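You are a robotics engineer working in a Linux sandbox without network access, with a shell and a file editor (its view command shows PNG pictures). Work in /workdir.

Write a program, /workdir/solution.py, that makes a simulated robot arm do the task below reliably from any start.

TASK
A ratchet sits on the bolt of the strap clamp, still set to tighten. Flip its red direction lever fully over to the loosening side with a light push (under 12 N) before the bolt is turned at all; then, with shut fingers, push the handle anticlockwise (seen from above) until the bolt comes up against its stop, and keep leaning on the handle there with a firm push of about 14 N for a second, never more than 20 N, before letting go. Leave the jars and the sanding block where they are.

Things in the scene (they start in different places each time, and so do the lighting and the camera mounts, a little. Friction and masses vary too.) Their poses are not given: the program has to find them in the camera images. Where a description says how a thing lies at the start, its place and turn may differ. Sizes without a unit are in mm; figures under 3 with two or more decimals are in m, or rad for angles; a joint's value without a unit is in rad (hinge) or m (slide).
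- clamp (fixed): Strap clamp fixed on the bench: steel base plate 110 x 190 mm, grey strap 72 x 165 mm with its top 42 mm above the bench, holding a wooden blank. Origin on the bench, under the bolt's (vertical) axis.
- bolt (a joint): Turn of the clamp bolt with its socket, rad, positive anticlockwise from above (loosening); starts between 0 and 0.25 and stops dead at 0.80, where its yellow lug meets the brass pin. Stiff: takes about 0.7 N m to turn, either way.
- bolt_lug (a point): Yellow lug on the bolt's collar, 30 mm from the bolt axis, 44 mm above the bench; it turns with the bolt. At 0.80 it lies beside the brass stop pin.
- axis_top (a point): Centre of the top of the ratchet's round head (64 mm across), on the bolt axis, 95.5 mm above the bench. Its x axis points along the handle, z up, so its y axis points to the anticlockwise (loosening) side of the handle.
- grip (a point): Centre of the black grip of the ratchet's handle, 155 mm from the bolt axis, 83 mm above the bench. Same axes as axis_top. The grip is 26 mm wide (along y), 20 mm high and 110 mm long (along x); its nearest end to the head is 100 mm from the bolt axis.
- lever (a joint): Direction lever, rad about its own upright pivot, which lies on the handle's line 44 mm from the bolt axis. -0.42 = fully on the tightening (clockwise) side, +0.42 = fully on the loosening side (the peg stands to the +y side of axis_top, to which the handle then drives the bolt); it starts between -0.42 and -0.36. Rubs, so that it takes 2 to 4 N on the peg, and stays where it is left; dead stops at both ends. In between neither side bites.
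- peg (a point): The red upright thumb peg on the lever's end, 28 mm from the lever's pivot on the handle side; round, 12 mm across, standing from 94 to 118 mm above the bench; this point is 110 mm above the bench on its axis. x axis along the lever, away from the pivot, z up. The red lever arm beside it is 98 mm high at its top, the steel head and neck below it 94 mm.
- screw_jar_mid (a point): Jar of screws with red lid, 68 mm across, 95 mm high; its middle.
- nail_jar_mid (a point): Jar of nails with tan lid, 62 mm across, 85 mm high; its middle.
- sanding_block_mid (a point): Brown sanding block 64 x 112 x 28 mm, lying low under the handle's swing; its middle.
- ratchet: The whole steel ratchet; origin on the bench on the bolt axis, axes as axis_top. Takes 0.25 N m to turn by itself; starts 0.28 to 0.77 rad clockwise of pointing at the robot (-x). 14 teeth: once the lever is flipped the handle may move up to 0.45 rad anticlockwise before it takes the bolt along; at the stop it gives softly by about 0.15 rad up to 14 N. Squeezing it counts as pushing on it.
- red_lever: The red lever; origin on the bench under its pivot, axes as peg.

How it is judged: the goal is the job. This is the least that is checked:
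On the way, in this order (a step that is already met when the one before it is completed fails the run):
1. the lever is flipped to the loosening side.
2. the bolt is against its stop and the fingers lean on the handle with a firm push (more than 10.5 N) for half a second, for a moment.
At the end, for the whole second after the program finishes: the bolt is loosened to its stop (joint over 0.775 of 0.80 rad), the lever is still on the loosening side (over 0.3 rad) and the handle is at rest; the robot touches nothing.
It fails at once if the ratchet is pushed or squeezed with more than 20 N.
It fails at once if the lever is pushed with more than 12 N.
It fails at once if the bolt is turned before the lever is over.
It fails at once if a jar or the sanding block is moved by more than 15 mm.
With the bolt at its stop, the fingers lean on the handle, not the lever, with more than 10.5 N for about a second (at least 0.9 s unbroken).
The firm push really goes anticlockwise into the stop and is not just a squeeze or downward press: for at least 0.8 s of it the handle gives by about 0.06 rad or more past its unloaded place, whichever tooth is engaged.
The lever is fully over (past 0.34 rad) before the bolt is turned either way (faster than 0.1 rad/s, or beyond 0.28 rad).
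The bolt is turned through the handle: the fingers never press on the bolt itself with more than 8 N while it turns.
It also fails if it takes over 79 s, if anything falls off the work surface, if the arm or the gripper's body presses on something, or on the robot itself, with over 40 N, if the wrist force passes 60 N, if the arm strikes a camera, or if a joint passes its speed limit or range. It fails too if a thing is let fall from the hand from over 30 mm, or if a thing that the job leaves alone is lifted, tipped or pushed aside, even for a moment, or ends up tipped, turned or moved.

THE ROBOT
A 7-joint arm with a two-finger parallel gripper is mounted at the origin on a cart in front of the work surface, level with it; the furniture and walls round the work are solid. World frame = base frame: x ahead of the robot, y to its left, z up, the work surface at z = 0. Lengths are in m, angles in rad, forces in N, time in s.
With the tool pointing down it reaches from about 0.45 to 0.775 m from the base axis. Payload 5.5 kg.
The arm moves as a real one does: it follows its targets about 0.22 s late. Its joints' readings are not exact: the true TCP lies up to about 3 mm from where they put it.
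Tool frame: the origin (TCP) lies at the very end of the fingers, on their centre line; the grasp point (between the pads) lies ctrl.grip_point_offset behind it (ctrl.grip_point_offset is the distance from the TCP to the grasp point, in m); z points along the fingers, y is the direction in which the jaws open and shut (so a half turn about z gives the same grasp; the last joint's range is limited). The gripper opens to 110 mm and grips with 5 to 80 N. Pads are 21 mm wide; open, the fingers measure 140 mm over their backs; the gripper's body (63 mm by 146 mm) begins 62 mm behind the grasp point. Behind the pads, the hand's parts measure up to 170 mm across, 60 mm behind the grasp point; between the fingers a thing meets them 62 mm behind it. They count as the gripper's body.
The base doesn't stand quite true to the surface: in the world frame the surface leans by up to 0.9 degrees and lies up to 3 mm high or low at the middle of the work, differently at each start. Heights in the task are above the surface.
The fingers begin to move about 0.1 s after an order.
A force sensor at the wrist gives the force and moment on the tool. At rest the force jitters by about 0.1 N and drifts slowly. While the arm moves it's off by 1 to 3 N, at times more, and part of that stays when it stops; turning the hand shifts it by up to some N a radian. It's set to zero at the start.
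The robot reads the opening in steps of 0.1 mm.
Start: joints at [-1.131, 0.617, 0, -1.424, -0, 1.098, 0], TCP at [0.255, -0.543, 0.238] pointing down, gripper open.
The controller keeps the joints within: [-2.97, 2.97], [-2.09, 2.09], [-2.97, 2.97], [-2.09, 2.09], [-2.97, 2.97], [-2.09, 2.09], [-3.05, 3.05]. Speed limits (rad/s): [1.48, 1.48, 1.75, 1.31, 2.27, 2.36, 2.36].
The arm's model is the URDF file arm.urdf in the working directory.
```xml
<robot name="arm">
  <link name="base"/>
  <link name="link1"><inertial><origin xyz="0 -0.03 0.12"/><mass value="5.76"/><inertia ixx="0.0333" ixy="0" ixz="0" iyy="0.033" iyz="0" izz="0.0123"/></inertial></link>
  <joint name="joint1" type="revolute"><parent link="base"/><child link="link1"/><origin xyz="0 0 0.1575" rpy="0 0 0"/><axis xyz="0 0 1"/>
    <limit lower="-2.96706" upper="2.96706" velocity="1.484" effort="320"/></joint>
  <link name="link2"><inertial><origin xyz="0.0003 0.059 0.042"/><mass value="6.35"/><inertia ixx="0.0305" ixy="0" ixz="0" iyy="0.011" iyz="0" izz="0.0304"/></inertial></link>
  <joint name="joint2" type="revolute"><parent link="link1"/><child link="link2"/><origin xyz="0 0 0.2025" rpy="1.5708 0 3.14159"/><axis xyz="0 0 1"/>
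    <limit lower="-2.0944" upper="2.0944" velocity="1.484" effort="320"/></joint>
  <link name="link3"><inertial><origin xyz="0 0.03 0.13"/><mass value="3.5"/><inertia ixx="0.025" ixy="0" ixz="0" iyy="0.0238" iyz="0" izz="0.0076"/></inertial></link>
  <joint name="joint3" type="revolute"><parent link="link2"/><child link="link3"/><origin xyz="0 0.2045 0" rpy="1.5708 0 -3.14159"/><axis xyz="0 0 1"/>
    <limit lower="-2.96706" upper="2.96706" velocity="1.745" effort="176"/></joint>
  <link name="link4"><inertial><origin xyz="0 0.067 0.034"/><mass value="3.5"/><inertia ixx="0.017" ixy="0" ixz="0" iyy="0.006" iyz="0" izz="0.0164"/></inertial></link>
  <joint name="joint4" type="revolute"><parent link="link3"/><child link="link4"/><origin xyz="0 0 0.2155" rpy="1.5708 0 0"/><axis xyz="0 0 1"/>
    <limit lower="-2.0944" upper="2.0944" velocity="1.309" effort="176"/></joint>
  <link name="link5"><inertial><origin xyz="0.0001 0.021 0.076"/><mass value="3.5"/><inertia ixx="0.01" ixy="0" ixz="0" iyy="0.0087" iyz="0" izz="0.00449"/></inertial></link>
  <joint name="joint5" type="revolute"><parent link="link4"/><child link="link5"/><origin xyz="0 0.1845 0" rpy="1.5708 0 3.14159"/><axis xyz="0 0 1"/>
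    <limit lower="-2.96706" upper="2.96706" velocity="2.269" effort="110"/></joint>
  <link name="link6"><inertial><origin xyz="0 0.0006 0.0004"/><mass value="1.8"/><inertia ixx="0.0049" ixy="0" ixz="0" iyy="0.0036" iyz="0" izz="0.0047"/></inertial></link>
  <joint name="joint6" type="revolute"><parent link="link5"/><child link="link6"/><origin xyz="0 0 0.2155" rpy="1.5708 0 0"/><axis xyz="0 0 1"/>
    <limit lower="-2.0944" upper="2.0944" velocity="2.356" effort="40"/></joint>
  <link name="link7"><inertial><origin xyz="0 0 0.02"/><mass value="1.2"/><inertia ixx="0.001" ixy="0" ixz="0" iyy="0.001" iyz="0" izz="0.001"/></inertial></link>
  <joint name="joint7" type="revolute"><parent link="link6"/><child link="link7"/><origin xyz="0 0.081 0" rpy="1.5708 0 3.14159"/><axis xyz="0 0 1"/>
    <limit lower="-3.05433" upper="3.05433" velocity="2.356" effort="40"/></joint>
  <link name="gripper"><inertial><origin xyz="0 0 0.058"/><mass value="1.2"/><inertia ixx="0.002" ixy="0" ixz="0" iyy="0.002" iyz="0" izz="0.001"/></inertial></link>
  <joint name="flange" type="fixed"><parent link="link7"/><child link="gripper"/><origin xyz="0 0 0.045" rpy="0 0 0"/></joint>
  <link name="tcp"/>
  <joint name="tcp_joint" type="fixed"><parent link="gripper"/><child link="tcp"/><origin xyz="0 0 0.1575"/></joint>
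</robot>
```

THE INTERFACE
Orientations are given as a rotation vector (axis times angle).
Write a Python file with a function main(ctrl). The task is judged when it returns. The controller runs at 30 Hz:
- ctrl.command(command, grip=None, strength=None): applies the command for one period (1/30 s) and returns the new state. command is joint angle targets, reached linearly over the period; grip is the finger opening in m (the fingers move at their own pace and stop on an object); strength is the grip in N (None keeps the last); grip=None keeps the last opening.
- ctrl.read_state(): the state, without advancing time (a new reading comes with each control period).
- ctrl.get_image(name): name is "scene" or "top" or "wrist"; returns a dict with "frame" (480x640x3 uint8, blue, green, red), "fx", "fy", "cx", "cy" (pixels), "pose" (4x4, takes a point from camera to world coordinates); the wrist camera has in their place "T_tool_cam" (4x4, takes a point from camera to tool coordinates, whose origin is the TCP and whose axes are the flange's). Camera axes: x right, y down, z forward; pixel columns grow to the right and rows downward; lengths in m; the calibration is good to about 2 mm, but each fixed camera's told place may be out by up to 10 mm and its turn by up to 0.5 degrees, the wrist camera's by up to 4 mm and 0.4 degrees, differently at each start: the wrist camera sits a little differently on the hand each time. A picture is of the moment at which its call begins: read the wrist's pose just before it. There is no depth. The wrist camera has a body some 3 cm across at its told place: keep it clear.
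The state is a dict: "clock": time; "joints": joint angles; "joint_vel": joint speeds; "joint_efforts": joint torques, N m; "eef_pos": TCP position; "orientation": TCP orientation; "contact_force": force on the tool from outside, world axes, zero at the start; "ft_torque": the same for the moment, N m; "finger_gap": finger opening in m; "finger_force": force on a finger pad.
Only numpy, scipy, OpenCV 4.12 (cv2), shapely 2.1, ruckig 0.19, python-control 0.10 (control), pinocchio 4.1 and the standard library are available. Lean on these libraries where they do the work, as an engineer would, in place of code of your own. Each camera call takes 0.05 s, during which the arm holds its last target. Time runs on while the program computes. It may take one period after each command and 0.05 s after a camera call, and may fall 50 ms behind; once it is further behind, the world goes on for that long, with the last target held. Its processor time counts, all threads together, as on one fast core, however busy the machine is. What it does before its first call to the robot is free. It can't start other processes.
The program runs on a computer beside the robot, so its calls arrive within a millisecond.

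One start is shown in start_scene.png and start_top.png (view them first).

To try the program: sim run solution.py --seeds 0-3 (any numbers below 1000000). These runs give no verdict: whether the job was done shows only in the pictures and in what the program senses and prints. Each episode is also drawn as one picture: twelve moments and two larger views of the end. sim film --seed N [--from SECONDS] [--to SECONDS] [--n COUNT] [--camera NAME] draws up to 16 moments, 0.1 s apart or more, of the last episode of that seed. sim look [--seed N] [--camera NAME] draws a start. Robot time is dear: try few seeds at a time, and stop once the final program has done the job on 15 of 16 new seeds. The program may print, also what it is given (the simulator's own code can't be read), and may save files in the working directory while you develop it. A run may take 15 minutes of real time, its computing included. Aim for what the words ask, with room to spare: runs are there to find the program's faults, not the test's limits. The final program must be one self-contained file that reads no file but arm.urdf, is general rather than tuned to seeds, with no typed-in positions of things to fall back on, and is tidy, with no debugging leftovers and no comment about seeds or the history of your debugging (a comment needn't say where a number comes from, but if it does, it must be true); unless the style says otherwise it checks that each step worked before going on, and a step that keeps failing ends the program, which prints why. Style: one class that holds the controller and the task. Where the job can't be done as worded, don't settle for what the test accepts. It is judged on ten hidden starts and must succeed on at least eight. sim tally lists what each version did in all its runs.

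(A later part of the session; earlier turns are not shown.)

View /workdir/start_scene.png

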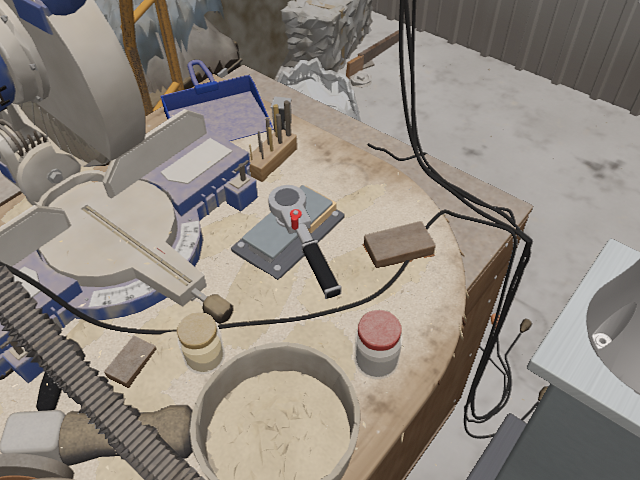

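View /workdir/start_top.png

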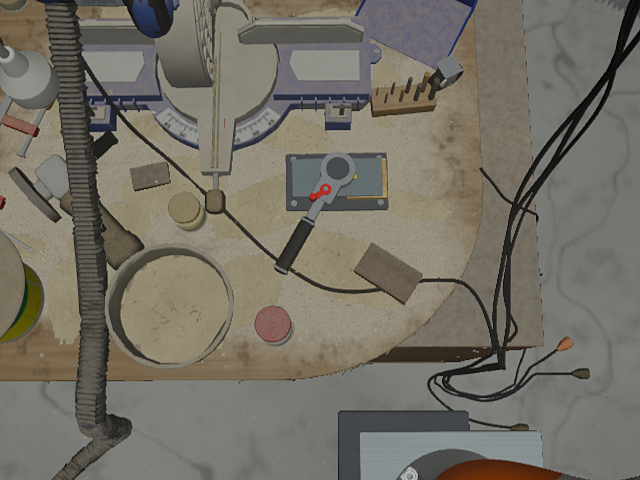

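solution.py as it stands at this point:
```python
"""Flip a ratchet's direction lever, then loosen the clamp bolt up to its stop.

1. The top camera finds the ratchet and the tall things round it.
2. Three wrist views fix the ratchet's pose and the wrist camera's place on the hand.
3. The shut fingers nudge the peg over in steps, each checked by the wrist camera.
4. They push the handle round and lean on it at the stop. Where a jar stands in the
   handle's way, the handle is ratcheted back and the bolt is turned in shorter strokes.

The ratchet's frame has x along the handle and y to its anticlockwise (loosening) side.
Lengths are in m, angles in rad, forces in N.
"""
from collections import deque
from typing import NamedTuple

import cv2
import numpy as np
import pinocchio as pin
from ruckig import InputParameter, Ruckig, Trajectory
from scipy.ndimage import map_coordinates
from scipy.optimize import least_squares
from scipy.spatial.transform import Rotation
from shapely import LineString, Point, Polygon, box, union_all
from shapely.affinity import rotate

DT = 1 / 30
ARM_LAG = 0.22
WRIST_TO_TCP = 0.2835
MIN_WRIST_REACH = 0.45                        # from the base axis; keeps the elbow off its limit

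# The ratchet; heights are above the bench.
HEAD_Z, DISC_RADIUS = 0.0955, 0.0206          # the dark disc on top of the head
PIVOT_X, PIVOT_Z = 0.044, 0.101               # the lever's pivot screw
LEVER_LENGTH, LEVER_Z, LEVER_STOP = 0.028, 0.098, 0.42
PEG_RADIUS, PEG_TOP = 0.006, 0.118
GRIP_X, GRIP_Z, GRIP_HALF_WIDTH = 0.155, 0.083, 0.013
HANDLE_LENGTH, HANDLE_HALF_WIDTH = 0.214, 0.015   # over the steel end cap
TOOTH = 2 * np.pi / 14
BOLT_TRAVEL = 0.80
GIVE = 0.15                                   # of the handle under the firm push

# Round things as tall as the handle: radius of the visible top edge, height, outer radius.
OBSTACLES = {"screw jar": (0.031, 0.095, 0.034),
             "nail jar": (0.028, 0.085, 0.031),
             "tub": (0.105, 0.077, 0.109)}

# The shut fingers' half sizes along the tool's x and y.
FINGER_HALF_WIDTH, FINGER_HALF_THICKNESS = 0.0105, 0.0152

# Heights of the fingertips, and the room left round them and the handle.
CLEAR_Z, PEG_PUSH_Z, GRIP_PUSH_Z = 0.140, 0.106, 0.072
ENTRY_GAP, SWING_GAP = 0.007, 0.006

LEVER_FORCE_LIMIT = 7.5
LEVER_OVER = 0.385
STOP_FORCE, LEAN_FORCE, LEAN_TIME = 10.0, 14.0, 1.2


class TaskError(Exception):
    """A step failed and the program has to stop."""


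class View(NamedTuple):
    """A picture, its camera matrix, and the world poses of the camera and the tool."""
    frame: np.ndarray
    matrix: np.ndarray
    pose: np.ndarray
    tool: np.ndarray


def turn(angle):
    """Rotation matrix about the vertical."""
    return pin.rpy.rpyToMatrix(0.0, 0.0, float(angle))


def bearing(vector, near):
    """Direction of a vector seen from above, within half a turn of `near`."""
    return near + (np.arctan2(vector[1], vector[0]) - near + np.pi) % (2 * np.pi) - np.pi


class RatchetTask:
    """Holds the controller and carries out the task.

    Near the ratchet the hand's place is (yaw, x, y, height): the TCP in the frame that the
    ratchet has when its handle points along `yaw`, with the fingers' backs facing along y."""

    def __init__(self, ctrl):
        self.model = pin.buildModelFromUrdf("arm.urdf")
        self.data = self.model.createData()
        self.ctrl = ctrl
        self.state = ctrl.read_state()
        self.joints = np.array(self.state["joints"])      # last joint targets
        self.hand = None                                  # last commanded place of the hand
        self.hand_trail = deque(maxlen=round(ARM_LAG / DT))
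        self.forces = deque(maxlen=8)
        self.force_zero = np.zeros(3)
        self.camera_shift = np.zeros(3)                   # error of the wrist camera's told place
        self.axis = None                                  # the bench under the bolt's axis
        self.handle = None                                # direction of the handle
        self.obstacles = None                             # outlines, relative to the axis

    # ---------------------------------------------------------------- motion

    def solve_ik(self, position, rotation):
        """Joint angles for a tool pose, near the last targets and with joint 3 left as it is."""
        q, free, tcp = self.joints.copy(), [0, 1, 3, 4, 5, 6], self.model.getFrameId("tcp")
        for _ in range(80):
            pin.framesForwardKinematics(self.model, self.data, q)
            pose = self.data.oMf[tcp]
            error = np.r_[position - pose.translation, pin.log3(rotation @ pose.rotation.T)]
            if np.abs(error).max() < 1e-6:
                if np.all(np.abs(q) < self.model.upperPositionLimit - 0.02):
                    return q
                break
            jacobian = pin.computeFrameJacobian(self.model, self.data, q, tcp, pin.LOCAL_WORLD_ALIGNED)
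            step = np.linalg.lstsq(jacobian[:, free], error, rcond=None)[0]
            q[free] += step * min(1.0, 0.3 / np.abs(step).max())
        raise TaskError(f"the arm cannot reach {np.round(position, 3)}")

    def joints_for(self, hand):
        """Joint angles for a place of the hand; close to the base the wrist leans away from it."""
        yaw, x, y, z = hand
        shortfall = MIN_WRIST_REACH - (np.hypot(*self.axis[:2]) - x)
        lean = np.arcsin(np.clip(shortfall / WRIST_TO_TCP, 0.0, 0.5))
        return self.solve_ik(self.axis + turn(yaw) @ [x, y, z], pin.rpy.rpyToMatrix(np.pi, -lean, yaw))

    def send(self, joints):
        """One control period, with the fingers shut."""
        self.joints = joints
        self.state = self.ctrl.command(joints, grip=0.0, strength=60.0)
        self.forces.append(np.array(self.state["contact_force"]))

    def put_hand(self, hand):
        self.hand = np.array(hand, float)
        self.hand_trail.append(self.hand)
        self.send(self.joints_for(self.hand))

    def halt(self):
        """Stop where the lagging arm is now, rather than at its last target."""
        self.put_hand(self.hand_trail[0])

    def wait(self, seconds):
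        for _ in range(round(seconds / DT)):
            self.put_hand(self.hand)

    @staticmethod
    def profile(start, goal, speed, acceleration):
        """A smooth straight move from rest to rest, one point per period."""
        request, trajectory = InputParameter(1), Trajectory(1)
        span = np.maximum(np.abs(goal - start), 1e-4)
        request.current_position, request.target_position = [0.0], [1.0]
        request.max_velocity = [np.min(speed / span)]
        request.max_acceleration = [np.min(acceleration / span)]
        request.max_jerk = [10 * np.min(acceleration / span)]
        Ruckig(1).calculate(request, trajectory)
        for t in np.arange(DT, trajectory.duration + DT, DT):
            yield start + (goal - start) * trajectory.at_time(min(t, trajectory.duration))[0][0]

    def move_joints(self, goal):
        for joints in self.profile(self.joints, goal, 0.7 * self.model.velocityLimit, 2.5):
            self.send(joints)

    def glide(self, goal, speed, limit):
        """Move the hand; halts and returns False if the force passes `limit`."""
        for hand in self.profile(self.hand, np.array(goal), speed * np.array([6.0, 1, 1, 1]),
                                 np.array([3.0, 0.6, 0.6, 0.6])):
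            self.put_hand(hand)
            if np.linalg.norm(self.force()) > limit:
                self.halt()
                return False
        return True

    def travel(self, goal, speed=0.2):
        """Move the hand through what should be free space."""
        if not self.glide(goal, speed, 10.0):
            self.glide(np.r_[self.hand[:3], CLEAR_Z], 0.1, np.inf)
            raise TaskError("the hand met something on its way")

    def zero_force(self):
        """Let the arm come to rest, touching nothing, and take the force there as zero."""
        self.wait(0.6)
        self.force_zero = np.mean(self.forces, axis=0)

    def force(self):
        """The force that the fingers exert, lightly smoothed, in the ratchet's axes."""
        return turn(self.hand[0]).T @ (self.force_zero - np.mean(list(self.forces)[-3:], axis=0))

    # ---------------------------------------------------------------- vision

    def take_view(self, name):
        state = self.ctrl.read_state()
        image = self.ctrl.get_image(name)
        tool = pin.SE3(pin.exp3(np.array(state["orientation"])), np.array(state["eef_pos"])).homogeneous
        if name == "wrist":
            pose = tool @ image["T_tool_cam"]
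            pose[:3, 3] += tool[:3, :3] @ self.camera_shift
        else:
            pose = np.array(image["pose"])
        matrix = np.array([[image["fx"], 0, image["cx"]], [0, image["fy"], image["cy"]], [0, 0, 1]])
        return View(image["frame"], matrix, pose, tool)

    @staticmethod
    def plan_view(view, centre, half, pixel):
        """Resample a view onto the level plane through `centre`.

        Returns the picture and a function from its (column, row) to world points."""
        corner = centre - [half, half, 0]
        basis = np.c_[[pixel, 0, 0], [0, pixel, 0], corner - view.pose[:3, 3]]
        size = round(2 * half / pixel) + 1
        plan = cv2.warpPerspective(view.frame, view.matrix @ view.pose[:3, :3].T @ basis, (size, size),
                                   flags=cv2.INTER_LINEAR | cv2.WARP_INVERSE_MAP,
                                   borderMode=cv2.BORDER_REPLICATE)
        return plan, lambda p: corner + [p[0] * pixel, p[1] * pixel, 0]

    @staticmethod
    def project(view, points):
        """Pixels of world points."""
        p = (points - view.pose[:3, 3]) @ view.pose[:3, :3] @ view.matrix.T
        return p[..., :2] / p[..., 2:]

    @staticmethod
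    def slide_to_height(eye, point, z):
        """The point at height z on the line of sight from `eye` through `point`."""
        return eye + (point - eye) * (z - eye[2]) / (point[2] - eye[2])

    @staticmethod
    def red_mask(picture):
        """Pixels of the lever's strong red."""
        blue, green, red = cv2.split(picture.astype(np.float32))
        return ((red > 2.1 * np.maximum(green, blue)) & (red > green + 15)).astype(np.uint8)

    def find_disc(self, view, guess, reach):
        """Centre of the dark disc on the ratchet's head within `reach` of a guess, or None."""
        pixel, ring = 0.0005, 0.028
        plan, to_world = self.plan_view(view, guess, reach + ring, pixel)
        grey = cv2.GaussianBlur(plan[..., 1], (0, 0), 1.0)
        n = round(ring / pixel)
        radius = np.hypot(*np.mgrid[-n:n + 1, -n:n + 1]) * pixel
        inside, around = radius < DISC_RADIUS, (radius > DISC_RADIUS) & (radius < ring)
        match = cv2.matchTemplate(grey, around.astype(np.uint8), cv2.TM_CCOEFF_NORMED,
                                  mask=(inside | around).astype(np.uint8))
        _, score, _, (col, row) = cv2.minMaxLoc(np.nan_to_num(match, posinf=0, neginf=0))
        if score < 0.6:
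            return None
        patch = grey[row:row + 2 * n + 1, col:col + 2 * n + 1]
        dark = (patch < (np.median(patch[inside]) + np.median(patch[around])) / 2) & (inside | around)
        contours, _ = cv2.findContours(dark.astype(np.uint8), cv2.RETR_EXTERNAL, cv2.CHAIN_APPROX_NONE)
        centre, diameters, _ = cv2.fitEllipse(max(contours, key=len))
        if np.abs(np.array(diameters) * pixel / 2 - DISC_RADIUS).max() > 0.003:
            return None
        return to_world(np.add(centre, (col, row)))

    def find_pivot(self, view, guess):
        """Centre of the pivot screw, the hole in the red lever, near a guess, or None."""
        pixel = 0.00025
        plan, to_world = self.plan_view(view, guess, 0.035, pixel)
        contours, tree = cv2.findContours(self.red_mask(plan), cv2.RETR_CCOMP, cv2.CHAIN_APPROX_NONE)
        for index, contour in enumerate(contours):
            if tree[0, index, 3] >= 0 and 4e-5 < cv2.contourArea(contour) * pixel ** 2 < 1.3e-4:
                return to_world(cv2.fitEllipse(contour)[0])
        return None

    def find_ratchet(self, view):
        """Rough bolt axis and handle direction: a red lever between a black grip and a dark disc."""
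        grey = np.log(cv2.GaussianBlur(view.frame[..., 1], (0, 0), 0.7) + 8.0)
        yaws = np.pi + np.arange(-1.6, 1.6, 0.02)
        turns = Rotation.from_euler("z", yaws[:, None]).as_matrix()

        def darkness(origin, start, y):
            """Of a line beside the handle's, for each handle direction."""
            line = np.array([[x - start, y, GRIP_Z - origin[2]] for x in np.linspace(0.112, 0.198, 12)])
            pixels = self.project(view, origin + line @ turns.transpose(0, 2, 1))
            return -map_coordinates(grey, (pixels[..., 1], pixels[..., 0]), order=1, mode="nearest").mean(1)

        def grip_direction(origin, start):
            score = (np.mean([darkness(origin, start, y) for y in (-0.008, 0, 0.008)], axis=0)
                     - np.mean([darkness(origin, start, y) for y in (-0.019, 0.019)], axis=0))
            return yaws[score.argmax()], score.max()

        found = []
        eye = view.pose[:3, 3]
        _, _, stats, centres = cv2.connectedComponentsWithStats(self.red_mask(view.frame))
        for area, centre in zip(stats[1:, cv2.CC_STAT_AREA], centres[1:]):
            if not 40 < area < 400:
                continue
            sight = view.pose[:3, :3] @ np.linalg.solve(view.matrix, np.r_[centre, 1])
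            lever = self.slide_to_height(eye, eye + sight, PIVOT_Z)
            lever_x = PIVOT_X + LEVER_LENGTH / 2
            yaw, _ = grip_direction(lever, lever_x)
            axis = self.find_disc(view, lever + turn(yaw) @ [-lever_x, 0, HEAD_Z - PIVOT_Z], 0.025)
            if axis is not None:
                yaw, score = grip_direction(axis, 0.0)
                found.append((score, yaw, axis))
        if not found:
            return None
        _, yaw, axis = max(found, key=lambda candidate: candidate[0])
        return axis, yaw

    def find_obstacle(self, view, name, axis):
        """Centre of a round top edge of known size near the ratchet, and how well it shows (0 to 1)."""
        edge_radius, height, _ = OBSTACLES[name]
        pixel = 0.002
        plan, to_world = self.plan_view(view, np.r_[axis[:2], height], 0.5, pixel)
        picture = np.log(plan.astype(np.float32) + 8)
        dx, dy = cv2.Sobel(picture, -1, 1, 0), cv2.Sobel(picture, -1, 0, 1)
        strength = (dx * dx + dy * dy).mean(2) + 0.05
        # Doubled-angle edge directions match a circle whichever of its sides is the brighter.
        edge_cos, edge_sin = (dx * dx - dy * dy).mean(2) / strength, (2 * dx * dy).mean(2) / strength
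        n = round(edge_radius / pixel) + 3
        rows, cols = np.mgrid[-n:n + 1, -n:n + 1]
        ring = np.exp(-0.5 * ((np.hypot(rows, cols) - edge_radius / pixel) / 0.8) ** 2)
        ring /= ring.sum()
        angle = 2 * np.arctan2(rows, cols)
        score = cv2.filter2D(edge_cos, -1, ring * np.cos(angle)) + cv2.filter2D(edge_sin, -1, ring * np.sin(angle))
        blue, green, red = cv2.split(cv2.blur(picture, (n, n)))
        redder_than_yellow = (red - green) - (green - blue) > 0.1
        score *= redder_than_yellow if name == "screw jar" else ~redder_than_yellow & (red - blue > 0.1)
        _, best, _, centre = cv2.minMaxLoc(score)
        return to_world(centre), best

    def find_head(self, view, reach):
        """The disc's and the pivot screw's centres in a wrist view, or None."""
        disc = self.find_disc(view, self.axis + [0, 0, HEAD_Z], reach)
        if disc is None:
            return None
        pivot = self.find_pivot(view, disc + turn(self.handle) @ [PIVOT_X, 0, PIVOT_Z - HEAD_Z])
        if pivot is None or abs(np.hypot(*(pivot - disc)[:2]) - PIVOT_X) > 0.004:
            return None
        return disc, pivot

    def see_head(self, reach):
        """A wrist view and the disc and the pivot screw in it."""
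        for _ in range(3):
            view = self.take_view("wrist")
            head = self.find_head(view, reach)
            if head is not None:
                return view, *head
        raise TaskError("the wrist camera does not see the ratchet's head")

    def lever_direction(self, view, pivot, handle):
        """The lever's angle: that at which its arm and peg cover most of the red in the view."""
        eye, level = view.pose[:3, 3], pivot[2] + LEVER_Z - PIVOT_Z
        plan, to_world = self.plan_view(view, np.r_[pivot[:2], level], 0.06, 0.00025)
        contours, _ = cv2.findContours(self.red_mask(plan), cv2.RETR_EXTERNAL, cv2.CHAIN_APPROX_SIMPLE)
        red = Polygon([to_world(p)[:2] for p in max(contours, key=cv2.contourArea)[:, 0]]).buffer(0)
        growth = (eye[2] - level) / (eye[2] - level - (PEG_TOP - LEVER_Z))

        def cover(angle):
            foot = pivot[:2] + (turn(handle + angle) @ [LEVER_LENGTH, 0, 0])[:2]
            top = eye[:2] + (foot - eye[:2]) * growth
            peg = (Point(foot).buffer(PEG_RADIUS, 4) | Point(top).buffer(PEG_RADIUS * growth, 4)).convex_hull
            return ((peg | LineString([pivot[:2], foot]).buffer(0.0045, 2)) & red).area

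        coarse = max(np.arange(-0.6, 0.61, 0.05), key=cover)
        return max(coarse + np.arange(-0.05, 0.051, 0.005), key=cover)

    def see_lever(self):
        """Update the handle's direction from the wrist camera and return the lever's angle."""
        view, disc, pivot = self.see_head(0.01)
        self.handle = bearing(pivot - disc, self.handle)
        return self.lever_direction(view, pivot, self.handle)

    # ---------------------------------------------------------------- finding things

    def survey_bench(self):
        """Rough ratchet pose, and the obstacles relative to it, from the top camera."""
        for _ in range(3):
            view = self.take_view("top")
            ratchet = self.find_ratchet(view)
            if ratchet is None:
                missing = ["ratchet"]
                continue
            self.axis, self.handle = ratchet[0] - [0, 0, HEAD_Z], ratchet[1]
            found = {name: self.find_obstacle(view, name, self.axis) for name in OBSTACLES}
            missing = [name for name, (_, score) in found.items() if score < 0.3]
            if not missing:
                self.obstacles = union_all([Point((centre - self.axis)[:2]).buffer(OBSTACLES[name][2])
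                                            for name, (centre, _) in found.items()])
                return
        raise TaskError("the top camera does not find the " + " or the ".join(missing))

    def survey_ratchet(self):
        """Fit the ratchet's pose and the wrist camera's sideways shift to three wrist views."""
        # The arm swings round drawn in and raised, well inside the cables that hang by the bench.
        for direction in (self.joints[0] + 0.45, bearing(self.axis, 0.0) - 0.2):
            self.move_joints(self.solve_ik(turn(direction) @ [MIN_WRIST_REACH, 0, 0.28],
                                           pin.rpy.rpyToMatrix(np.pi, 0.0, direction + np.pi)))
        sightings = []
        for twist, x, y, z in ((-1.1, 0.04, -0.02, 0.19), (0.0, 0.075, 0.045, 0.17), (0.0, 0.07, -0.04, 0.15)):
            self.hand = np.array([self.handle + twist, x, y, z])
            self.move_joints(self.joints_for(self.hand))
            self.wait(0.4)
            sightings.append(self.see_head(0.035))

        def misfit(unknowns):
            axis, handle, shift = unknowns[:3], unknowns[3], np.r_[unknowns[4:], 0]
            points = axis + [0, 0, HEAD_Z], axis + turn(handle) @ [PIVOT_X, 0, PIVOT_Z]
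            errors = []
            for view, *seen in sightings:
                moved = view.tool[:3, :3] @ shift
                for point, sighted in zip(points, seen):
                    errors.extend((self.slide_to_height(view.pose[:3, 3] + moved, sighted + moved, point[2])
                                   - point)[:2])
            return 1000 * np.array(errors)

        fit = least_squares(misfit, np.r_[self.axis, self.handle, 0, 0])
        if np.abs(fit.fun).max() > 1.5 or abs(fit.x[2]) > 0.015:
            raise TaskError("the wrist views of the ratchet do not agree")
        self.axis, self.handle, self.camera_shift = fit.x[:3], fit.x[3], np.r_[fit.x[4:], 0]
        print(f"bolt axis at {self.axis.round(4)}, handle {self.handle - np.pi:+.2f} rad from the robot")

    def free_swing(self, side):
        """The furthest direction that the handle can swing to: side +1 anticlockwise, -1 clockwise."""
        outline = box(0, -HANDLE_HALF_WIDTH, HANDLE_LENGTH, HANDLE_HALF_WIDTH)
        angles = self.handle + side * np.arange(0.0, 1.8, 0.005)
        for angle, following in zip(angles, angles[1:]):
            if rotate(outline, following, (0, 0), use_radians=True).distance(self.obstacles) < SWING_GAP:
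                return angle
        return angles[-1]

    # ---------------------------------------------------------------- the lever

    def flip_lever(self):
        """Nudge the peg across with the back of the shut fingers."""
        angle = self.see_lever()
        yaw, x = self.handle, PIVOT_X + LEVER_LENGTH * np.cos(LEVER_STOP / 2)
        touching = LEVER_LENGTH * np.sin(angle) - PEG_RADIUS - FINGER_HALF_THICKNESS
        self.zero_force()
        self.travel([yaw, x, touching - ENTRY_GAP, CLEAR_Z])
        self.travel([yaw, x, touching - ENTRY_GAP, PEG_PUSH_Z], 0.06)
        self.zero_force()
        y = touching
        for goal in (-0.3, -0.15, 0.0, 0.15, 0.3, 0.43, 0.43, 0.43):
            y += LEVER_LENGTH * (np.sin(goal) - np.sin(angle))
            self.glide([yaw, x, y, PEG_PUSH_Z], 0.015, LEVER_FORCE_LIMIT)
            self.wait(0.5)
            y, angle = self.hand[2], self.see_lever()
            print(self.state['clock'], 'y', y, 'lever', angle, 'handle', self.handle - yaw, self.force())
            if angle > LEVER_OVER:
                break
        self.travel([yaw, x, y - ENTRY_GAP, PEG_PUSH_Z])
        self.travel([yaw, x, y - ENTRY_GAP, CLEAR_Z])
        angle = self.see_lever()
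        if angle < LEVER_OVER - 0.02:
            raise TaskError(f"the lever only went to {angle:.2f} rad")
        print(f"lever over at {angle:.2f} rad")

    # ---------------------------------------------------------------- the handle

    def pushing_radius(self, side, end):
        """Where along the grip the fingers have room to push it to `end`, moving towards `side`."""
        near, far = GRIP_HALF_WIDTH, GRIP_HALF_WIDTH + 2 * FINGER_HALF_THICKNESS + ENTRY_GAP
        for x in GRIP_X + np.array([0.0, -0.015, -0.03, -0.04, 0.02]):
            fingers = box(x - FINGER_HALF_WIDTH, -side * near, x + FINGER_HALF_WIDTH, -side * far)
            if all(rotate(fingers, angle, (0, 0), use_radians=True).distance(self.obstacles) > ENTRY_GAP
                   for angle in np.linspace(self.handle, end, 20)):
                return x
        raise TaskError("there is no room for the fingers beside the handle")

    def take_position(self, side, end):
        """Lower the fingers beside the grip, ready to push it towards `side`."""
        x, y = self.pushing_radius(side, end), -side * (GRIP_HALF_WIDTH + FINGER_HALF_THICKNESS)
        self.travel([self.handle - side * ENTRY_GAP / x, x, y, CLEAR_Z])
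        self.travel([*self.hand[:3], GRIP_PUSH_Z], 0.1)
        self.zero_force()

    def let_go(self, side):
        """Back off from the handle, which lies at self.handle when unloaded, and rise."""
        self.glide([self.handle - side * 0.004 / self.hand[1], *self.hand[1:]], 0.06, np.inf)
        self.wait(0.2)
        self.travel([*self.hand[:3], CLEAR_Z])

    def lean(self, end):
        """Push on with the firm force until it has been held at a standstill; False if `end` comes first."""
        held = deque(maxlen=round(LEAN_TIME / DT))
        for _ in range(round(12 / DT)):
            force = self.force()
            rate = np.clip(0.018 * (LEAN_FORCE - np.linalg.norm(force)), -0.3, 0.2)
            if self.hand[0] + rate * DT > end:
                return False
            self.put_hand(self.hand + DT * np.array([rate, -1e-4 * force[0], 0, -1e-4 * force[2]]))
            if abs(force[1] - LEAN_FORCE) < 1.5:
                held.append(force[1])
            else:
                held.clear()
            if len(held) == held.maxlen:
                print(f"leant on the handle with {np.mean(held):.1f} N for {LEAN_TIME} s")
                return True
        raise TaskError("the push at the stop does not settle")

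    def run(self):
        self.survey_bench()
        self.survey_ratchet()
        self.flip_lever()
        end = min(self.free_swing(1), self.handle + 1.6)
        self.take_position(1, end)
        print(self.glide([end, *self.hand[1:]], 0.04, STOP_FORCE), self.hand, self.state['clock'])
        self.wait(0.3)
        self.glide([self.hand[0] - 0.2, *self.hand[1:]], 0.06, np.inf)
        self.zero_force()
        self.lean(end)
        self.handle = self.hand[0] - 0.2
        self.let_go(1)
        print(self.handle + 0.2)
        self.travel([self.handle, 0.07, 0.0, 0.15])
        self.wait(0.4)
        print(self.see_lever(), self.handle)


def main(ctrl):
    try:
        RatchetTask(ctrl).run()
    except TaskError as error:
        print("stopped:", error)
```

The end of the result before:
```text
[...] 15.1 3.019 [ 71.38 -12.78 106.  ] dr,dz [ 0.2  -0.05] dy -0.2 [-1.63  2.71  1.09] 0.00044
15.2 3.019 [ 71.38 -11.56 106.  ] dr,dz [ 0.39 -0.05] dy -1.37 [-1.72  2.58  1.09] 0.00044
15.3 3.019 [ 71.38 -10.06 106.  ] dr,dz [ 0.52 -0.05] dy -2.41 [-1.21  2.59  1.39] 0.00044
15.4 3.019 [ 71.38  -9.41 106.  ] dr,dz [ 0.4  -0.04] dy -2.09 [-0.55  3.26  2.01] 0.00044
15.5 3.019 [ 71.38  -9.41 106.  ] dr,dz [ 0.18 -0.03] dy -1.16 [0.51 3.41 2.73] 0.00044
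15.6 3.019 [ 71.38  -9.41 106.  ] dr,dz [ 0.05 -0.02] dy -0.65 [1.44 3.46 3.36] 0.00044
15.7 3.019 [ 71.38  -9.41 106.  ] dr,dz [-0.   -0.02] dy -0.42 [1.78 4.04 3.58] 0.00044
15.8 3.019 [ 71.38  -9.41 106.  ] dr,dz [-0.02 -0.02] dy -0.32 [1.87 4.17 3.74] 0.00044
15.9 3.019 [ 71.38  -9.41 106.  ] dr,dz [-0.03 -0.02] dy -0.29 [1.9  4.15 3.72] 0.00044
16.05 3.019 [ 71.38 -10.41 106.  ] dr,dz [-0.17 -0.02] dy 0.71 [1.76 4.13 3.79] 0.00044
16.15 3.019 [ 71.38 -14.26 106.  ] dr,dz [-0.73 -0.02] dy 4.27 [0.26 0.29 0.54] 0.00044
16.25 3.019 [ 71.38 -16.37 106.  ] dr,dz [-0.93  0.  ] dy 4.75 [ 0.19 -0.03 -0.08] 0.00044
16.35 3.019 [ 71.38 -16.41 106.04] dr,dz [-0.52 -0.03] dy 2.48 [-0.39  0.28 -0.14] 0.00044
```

```bash
cd /workdir; python3 - <<'E'
s=open('solution.py').read()
s=s[:s.index("    # ---------------------------------------------------------------- the lever")]
s=s.replace('''    def glide(self, goal, speed, limit):
        """Move the hand; halts and returns False if the force passes `limit`."""
        for hand in self.profile(self.hand, np.array(goal), speed * np.array([6.0, 1, 1, 1]),
                                 np.array([3.0, 0.6, 0.6, 0.6])):
            self.put_hand(hand)
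            if np.linalg.norm(self.force()) > limit:
                self.halt()
                return False
        return True
''','''    def follow(self, path, limit):
        """Move the hand along a path; halts and returns False if the force passes `limit`."""
        for hand in path:
            self.put_hand(hand)
            if np.linalg.norm(self.force()) > limit:
                self.halt()
                return False
        return True

    def glide(self, goal, speed, limit=np.inf):
        """Follow a smooth path to `goal`, the grip's radius turning yaw into distance."""
        scale = np.array([1 / GRIP_X, 1, 1, 1])
        return self.follow(self.profile(self.hand, np.array(goal), speed * scale, 0.6 * scale), limit)
''').replace("CLEAR_Z], 0.1, np.inf)","CLEAR_Z], 0.1)")
s=s.replace('''BOLT_TRAVEL = 0.80
GIVE = 0.15                                   # of the handle under the firm push
''','''BOLT_TRAVEL = (0.55, 0.80)                    # least and most that the bolt has to turn
BOLT_TORQUE = 0.7
GIVE = 0.15                                   # of the handle under the firm push
STIFFNESS = 14.0 * GRIP_X / GIVE              # of the handle on the bolt, N m / rad
''')
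s=s.replace('''LEVER_OVER = 0.385
STOP_FORCE, LEAN_FORCE, LEAN_TIME = 10.0, 14.0, 1.2
''','''LEVER_OVER = 0.38                             # least measured angle that counts as fully over
LEAN_FORCE, LEAN_TIME = 14.0, 1.2
LAST_STROKE_TIME = 60.0                       # a stroke begun later would not end in time
''').replace("0.007, 0.006","0.007, 0.004")
s=s.replace('''        sightings = []
''','''        if self.state["finger_gap"] > 0.003:
            raise TaskError("the fingers do not shut")
        sightings = []
''').replace("np.arange(0.0, 1.8, 0.005)","np.arange(0.0, 1.6, 0.005)")
s+='''    # ---------------------------------------------------------------- the lever

    def hand_at_peg(self, angle):
        """The hand's place when a finger's back touches the peg with the lever at `angle`.

        The finger rolls on the peg, and drags a little the way in which friction helps the
        lever round. Dragging the other way would turn the whole ratchet instead."""
        neutral = np.arcsin(PEG_RADIUS / LEVER_LENGTH)
        x = PIVOT_X + LEVER_LENGTH * np.cos(angle) + PEG_RADIUS * angle - 0.003 * abs(angle - neutral)
        y = LEVER_LENGTH * np.sin(angle) - PEG_RADIUS - FINGER_HALF_THICKNESS
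        return np.array([self.handle, x, y, PEG_PUSH_Z])

    def flip_lever(self):
        """Nudge the peg across, looking after each nudge."""
        front = self.free_swing(+1)
        angle = self.see_lever()
        gap = np.array([0, 0, ENTRY_GAP, 0])
        entry = self.hand_at_peg(angle) - gap
        self.travel([*entry[:3], CLEAR_Z])
        self.travel(entry, 0.06)
        self.zero_force()
        for goal in (-0.15, 0.28, 0.43, 0.46, 0.49, 0.52):
            if self.glide(self.hand_at_peg(angle), 0.02, LEVER_FORCE_LIMIT):
                self.follow(map(self.hand_at_peg, self.profile(angle, goal, 0.8, 6.0)), LEVER_FORCE_LIMIT)
            self.wait(0.5)
            angle = self.see_lever()
            print(round(self.state['clock'],1), 'lever', round(angle,3), 'handle', round(self.handle - entry[0],3), self.force().round(1))
            if angle > LEVER_STOP - 0.015 or self.handle > front:
                break
        self.glide(self.hand - gap, 0.1)
        self.travel([*self.hand[:3], CLEAR_Z])
        angle = self.see_lever()
        if angle < LEVER_OVER:
            raise TaskError(f"the lever only went to {angle:.2f} rad")
        print(f"lever over at {angle:.2f} rad")

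    def inspect(self):
        """Look at the ratchet from above: measure the handle, and check that the lever is still over."""
        self.travel([self.handle, PIVOT_X + LEVER_LENGTH, 0.0, CLEAR_Z + 0.01])
        self.wait(0.3)
        if self.see_lever() < LEVER_OVER - 0.03:
            raise TaskError("the lever is no longer over")

    # ---------------------------------------------------------------- the handle

    def pushing_radius(self, side, end):
        """Where along the grip the fingers have room to push it to `end`, moving towards `side`."""
        near, far = GRIP_HALF_WIDTH, GRIP_HALF_WIDTH + 2 * FINGER_HALF_THICKNESS + ENTRY_GAP
        for x in GRIP_X + np.array([0.0, -0.015, -0.03, -0.04, 0.02, 0.04]):
            fingers = box(x - FINGER_HALF_WIDTH, -side * near, x + FINGER_HALF_WIDTH, -side * far)
            if all(rotate(fingers, angle, (0, 0), use_radians=True).distance(self.obstacles) > ENTRY_GAP
                   for angle in np.linspace(self.handle, end, 20)):
                return x
        raise TaskError("there is no room for the fingers beside the handle")

    def take_position(self, side, end):
        """Lower the fingers beside the grip, ready to push it towards `side` as far as `end`."""
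        x, y = self.pushing_radius(side, end), -side * (GRIP_HALF_WIDTH + FINGER_HALF_THICKNESS)
        self.travel([self.handle - side * ENTRY_GAP / x, x, y, CLEAR_Z])
        self.travel([*self.hand[:3], GRIP_PUSH_Z], 0.12)
        self.zero_force()

    def swing_back(self, end):
        """Ratchet the handle clockwise to `end`; the bolt stays where it is."""
        self.take_position(-1, end)
        self.glide([end, *self.hand[1:]], 0.06, 7.0)
        self.wait(0.5)
        self.glide(self.hand + [0.03, 0, 0, 0], 0.1)
        self.travel([*self.hand[:3], CLEAR_Z])
        self.handle = self.hand[0]
        self.inspect()
        print(f"handle swung back to {self.handle - np.pi:+.2f} rad", end - np.pi)
        if self.handle > end + 0.1:
            raise TaskError("the handle does not swing back")

    def push(self, end):
        """Push the handle anticlockwise, the slower the nearer the force is to the firm push.

        Returns the mean force once it has been held, or None if the handle gets to `end` first."""
        held, periods_at_end = [], 0
        for _ in range(round(16 / DT)):
            force = self.force()
            rate = np.clip(0.025 * (LEAN_FORCE - np.linalg.norm(force)), -0.3, 0.28)
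            yielding = 1e-4 + 6e-4 * max(rate, 0)         # m/s per N; keeps friction from building up
            hand = self.hand + DT * np.array([rate, -yielding * force[0], 0, -yielding * force[2]])
            self.put_hand([min(hand[0], end), *hand[1:]])
            held = held + [force[1]] if abs(force[1] - LEAN_FORCE) < 1.5 else []
            periods_at_end += hand[0] >= end
            if len(held) * DT >= LEAN_TIME:
                return np.mean(held)
            if periods_at_end * DT > 0.5 and not held:
                return None
        self.glide(self.hand - [1.5 * GIVE, 0, 0, 0], 0.05)
        raise TaskError("the push on the handle does not settle")

    def stroke(self, end):
        """One anticlockwise stroke, no further than `end`. True if it ended with the lean at the stop."""
        self.take_position(+1, end)
        start = self.hand[0]
        for _ in range(3):
            force = self.push(end)
            furthest = self.hand[0]
            unloaded = furthest - self.force()[1] * self.hand[1] / STIFFNESS
            self.glide([max(unloaded - 0.04, start), *self.hand[1:]], 0.05)
            if force is None:
                self.travel([*self.hand[:3], CLEAR_Z])
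                self.handle = furthest
                return False
            # What the sensor reads with the handle let go is what it had drifted during the stroke.
            old_zero = self.force_zero
            self.zero_force()
            print('raw', force, self.force_zero - old_zero)
            force += (turn(furthest).T @ (self.force_zero - old_zero))[1]
            print(f"leant on the handle with {force:.1f} N for {LEAN_TIME} s")
            if abs(force - LEAN_FORCE) < 2.0:
                break
        self.travel([*self.hand[:3], CLEAR_Z])
        if abs(force - LEAN_FORCE) >= 2.0:
            raise TaskError("the force sensor drifts too much to set the firm push")
        self.handle = unloaded
        self.inspect()
        give = furthest - self.handle
        if not GIVE / 2 < give < 1.6 * GIVE:
            raise TaskError(f"the handle gave {give:.2f} rad, which is not how the stop gives")
        print(f"bolt at its stop: the handle gave {give:.2f} rad and sprang back")
        return True

    def loosen_bolt(self):
        """Turn the bolt to its stop in as few strokes as the things round the handle allow."""
        front, back = self.free_swing(+1), self.free_swing(-1)
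        print(f"the handle has room from {back - np.pi:+.2f} to {front - np.pi:+.2f} rad")
        if front - self.handle > BOLT_TRAVEL[0] + GIVE and self.stroke(front):
            return
        if front - back < TOOTH + BOLT_TORQUE / STIFFNESS:
            raise TaskError("the handle is boxed in: it has no room to swing by a whole tooth")
        while self.state["clock"] < LAST_STROKE_TIME:
            self.swing_back(max(back, front - BOLT_TRAVEL[1] - TOOTH - GIVE))
            if self.stroke(front):
                return
        raise TaskError("the strokes that there is room for did not end with a firm push at the stop")

    def run(self):
        self.survey_bench()
        self.survey_ratchet()
        self.flip_lever()
        self.loosen_bolt()
        print(f"done after {self.state['clock']:.1f} s")


def main(ctrl):
    try:
        RatchetTask(ctrl).run()
    except TaskError as error:
        print("stopped:", error)
'''
open('solution.py','w').write(s)
E
cat solution.py > dev/p2.py; cat >> dev/p2.py <<'E'
def main(ctrl):
    import pickle
    T=RatchetTask(ctrl);T.survey_bench();top=T.take_view('top');a0=T.axis.copy()
    C={n:T.find_obstacle(top,n,a0)[0]-a0 for n in OBSTACLES}
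    T.survey_ratchet();print(C,T.free_swing(1)-T.handle,T.free_swing(-1)-T.handle,T.camera_shift);V=[]
    for h in ([T.handle,.2,.05,.2],[T.handle,.2,-.05,.2],[T.handle-.6,.22,-.0,.2],[T.handle-.6,.22,-.09,.2]):
        T.travel(h);T.wait(.5);V.append(tuple(T.take_view('wrist')))
    pickle.dump((V,C,T.axis,T.handle,tuple(top),a0),open('dev/p2.pk','wb'))
E
sim run dev/p2.py --seeds 44
cat > dev/f.py <<'E'
import sys;sys.path.insert(0,'.')
from solution import *
import pickle
V,C,ax,h,top,a0=pickle.load(open('dev/p2.pk','rb'));T=RatchetTask;ims=[]
for v in V:
    v=View(*v);g=cv2.resize(cv2.convertScaleAbs(v.frame,alpha=1.6),None,fx=1.5,fy=1.5)
    def line(P,c): cv2.polylines(g,[((T.project(v,np.array(P))+.5)*1.5*8-4).astype(np.int32)],1,c,1,cv2.LINE_AA,3)
    for n,p in C.items(): line([ax+p+turn(k)@[OBSTACLES[n][0],0,0] for k in np.linspace(0,6.28,60)],(0,255,0))
    line([ax+turn(h)@[x,y,.088] for x,y in((.1,-.015),(.214,-.015),(.214,.015),(.1,.015))],(0,255,255))
    ims.append(g)
cv2.imwrite('dev/m.png',np.vstack([np.hstack(ims[:2]),np.hstack(ims[2:])]))
E
python3 dev/f.py
```

View /workdir/dev/m.png

```text
seed 44: ran (15.28 s, 0.13 s of it while the program computed)
  peaks (forces smoothed over 0.04 s; joint_speed as a share of its limit): {'wrist_N': 3.54, 'joint_speed': 0.69}
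  printed:
    bolt axis at [ 0.548   0.2278 -0.0011], handle -0.27 rad from the robot
    {'screw jar': array([-0.222, -0.032,  0.095]), 'nail jar': array([-0.006,  0.202,  0.085]), 'tub': array([-0.186,  0.256,  0.077])} 0.17499999999999982 -0.41000000000000014 [-0.00096274 -0.00094021  0.        ]
seed 44 drawn, picture: /workdir/pics/film_5_44.png
1 run
```

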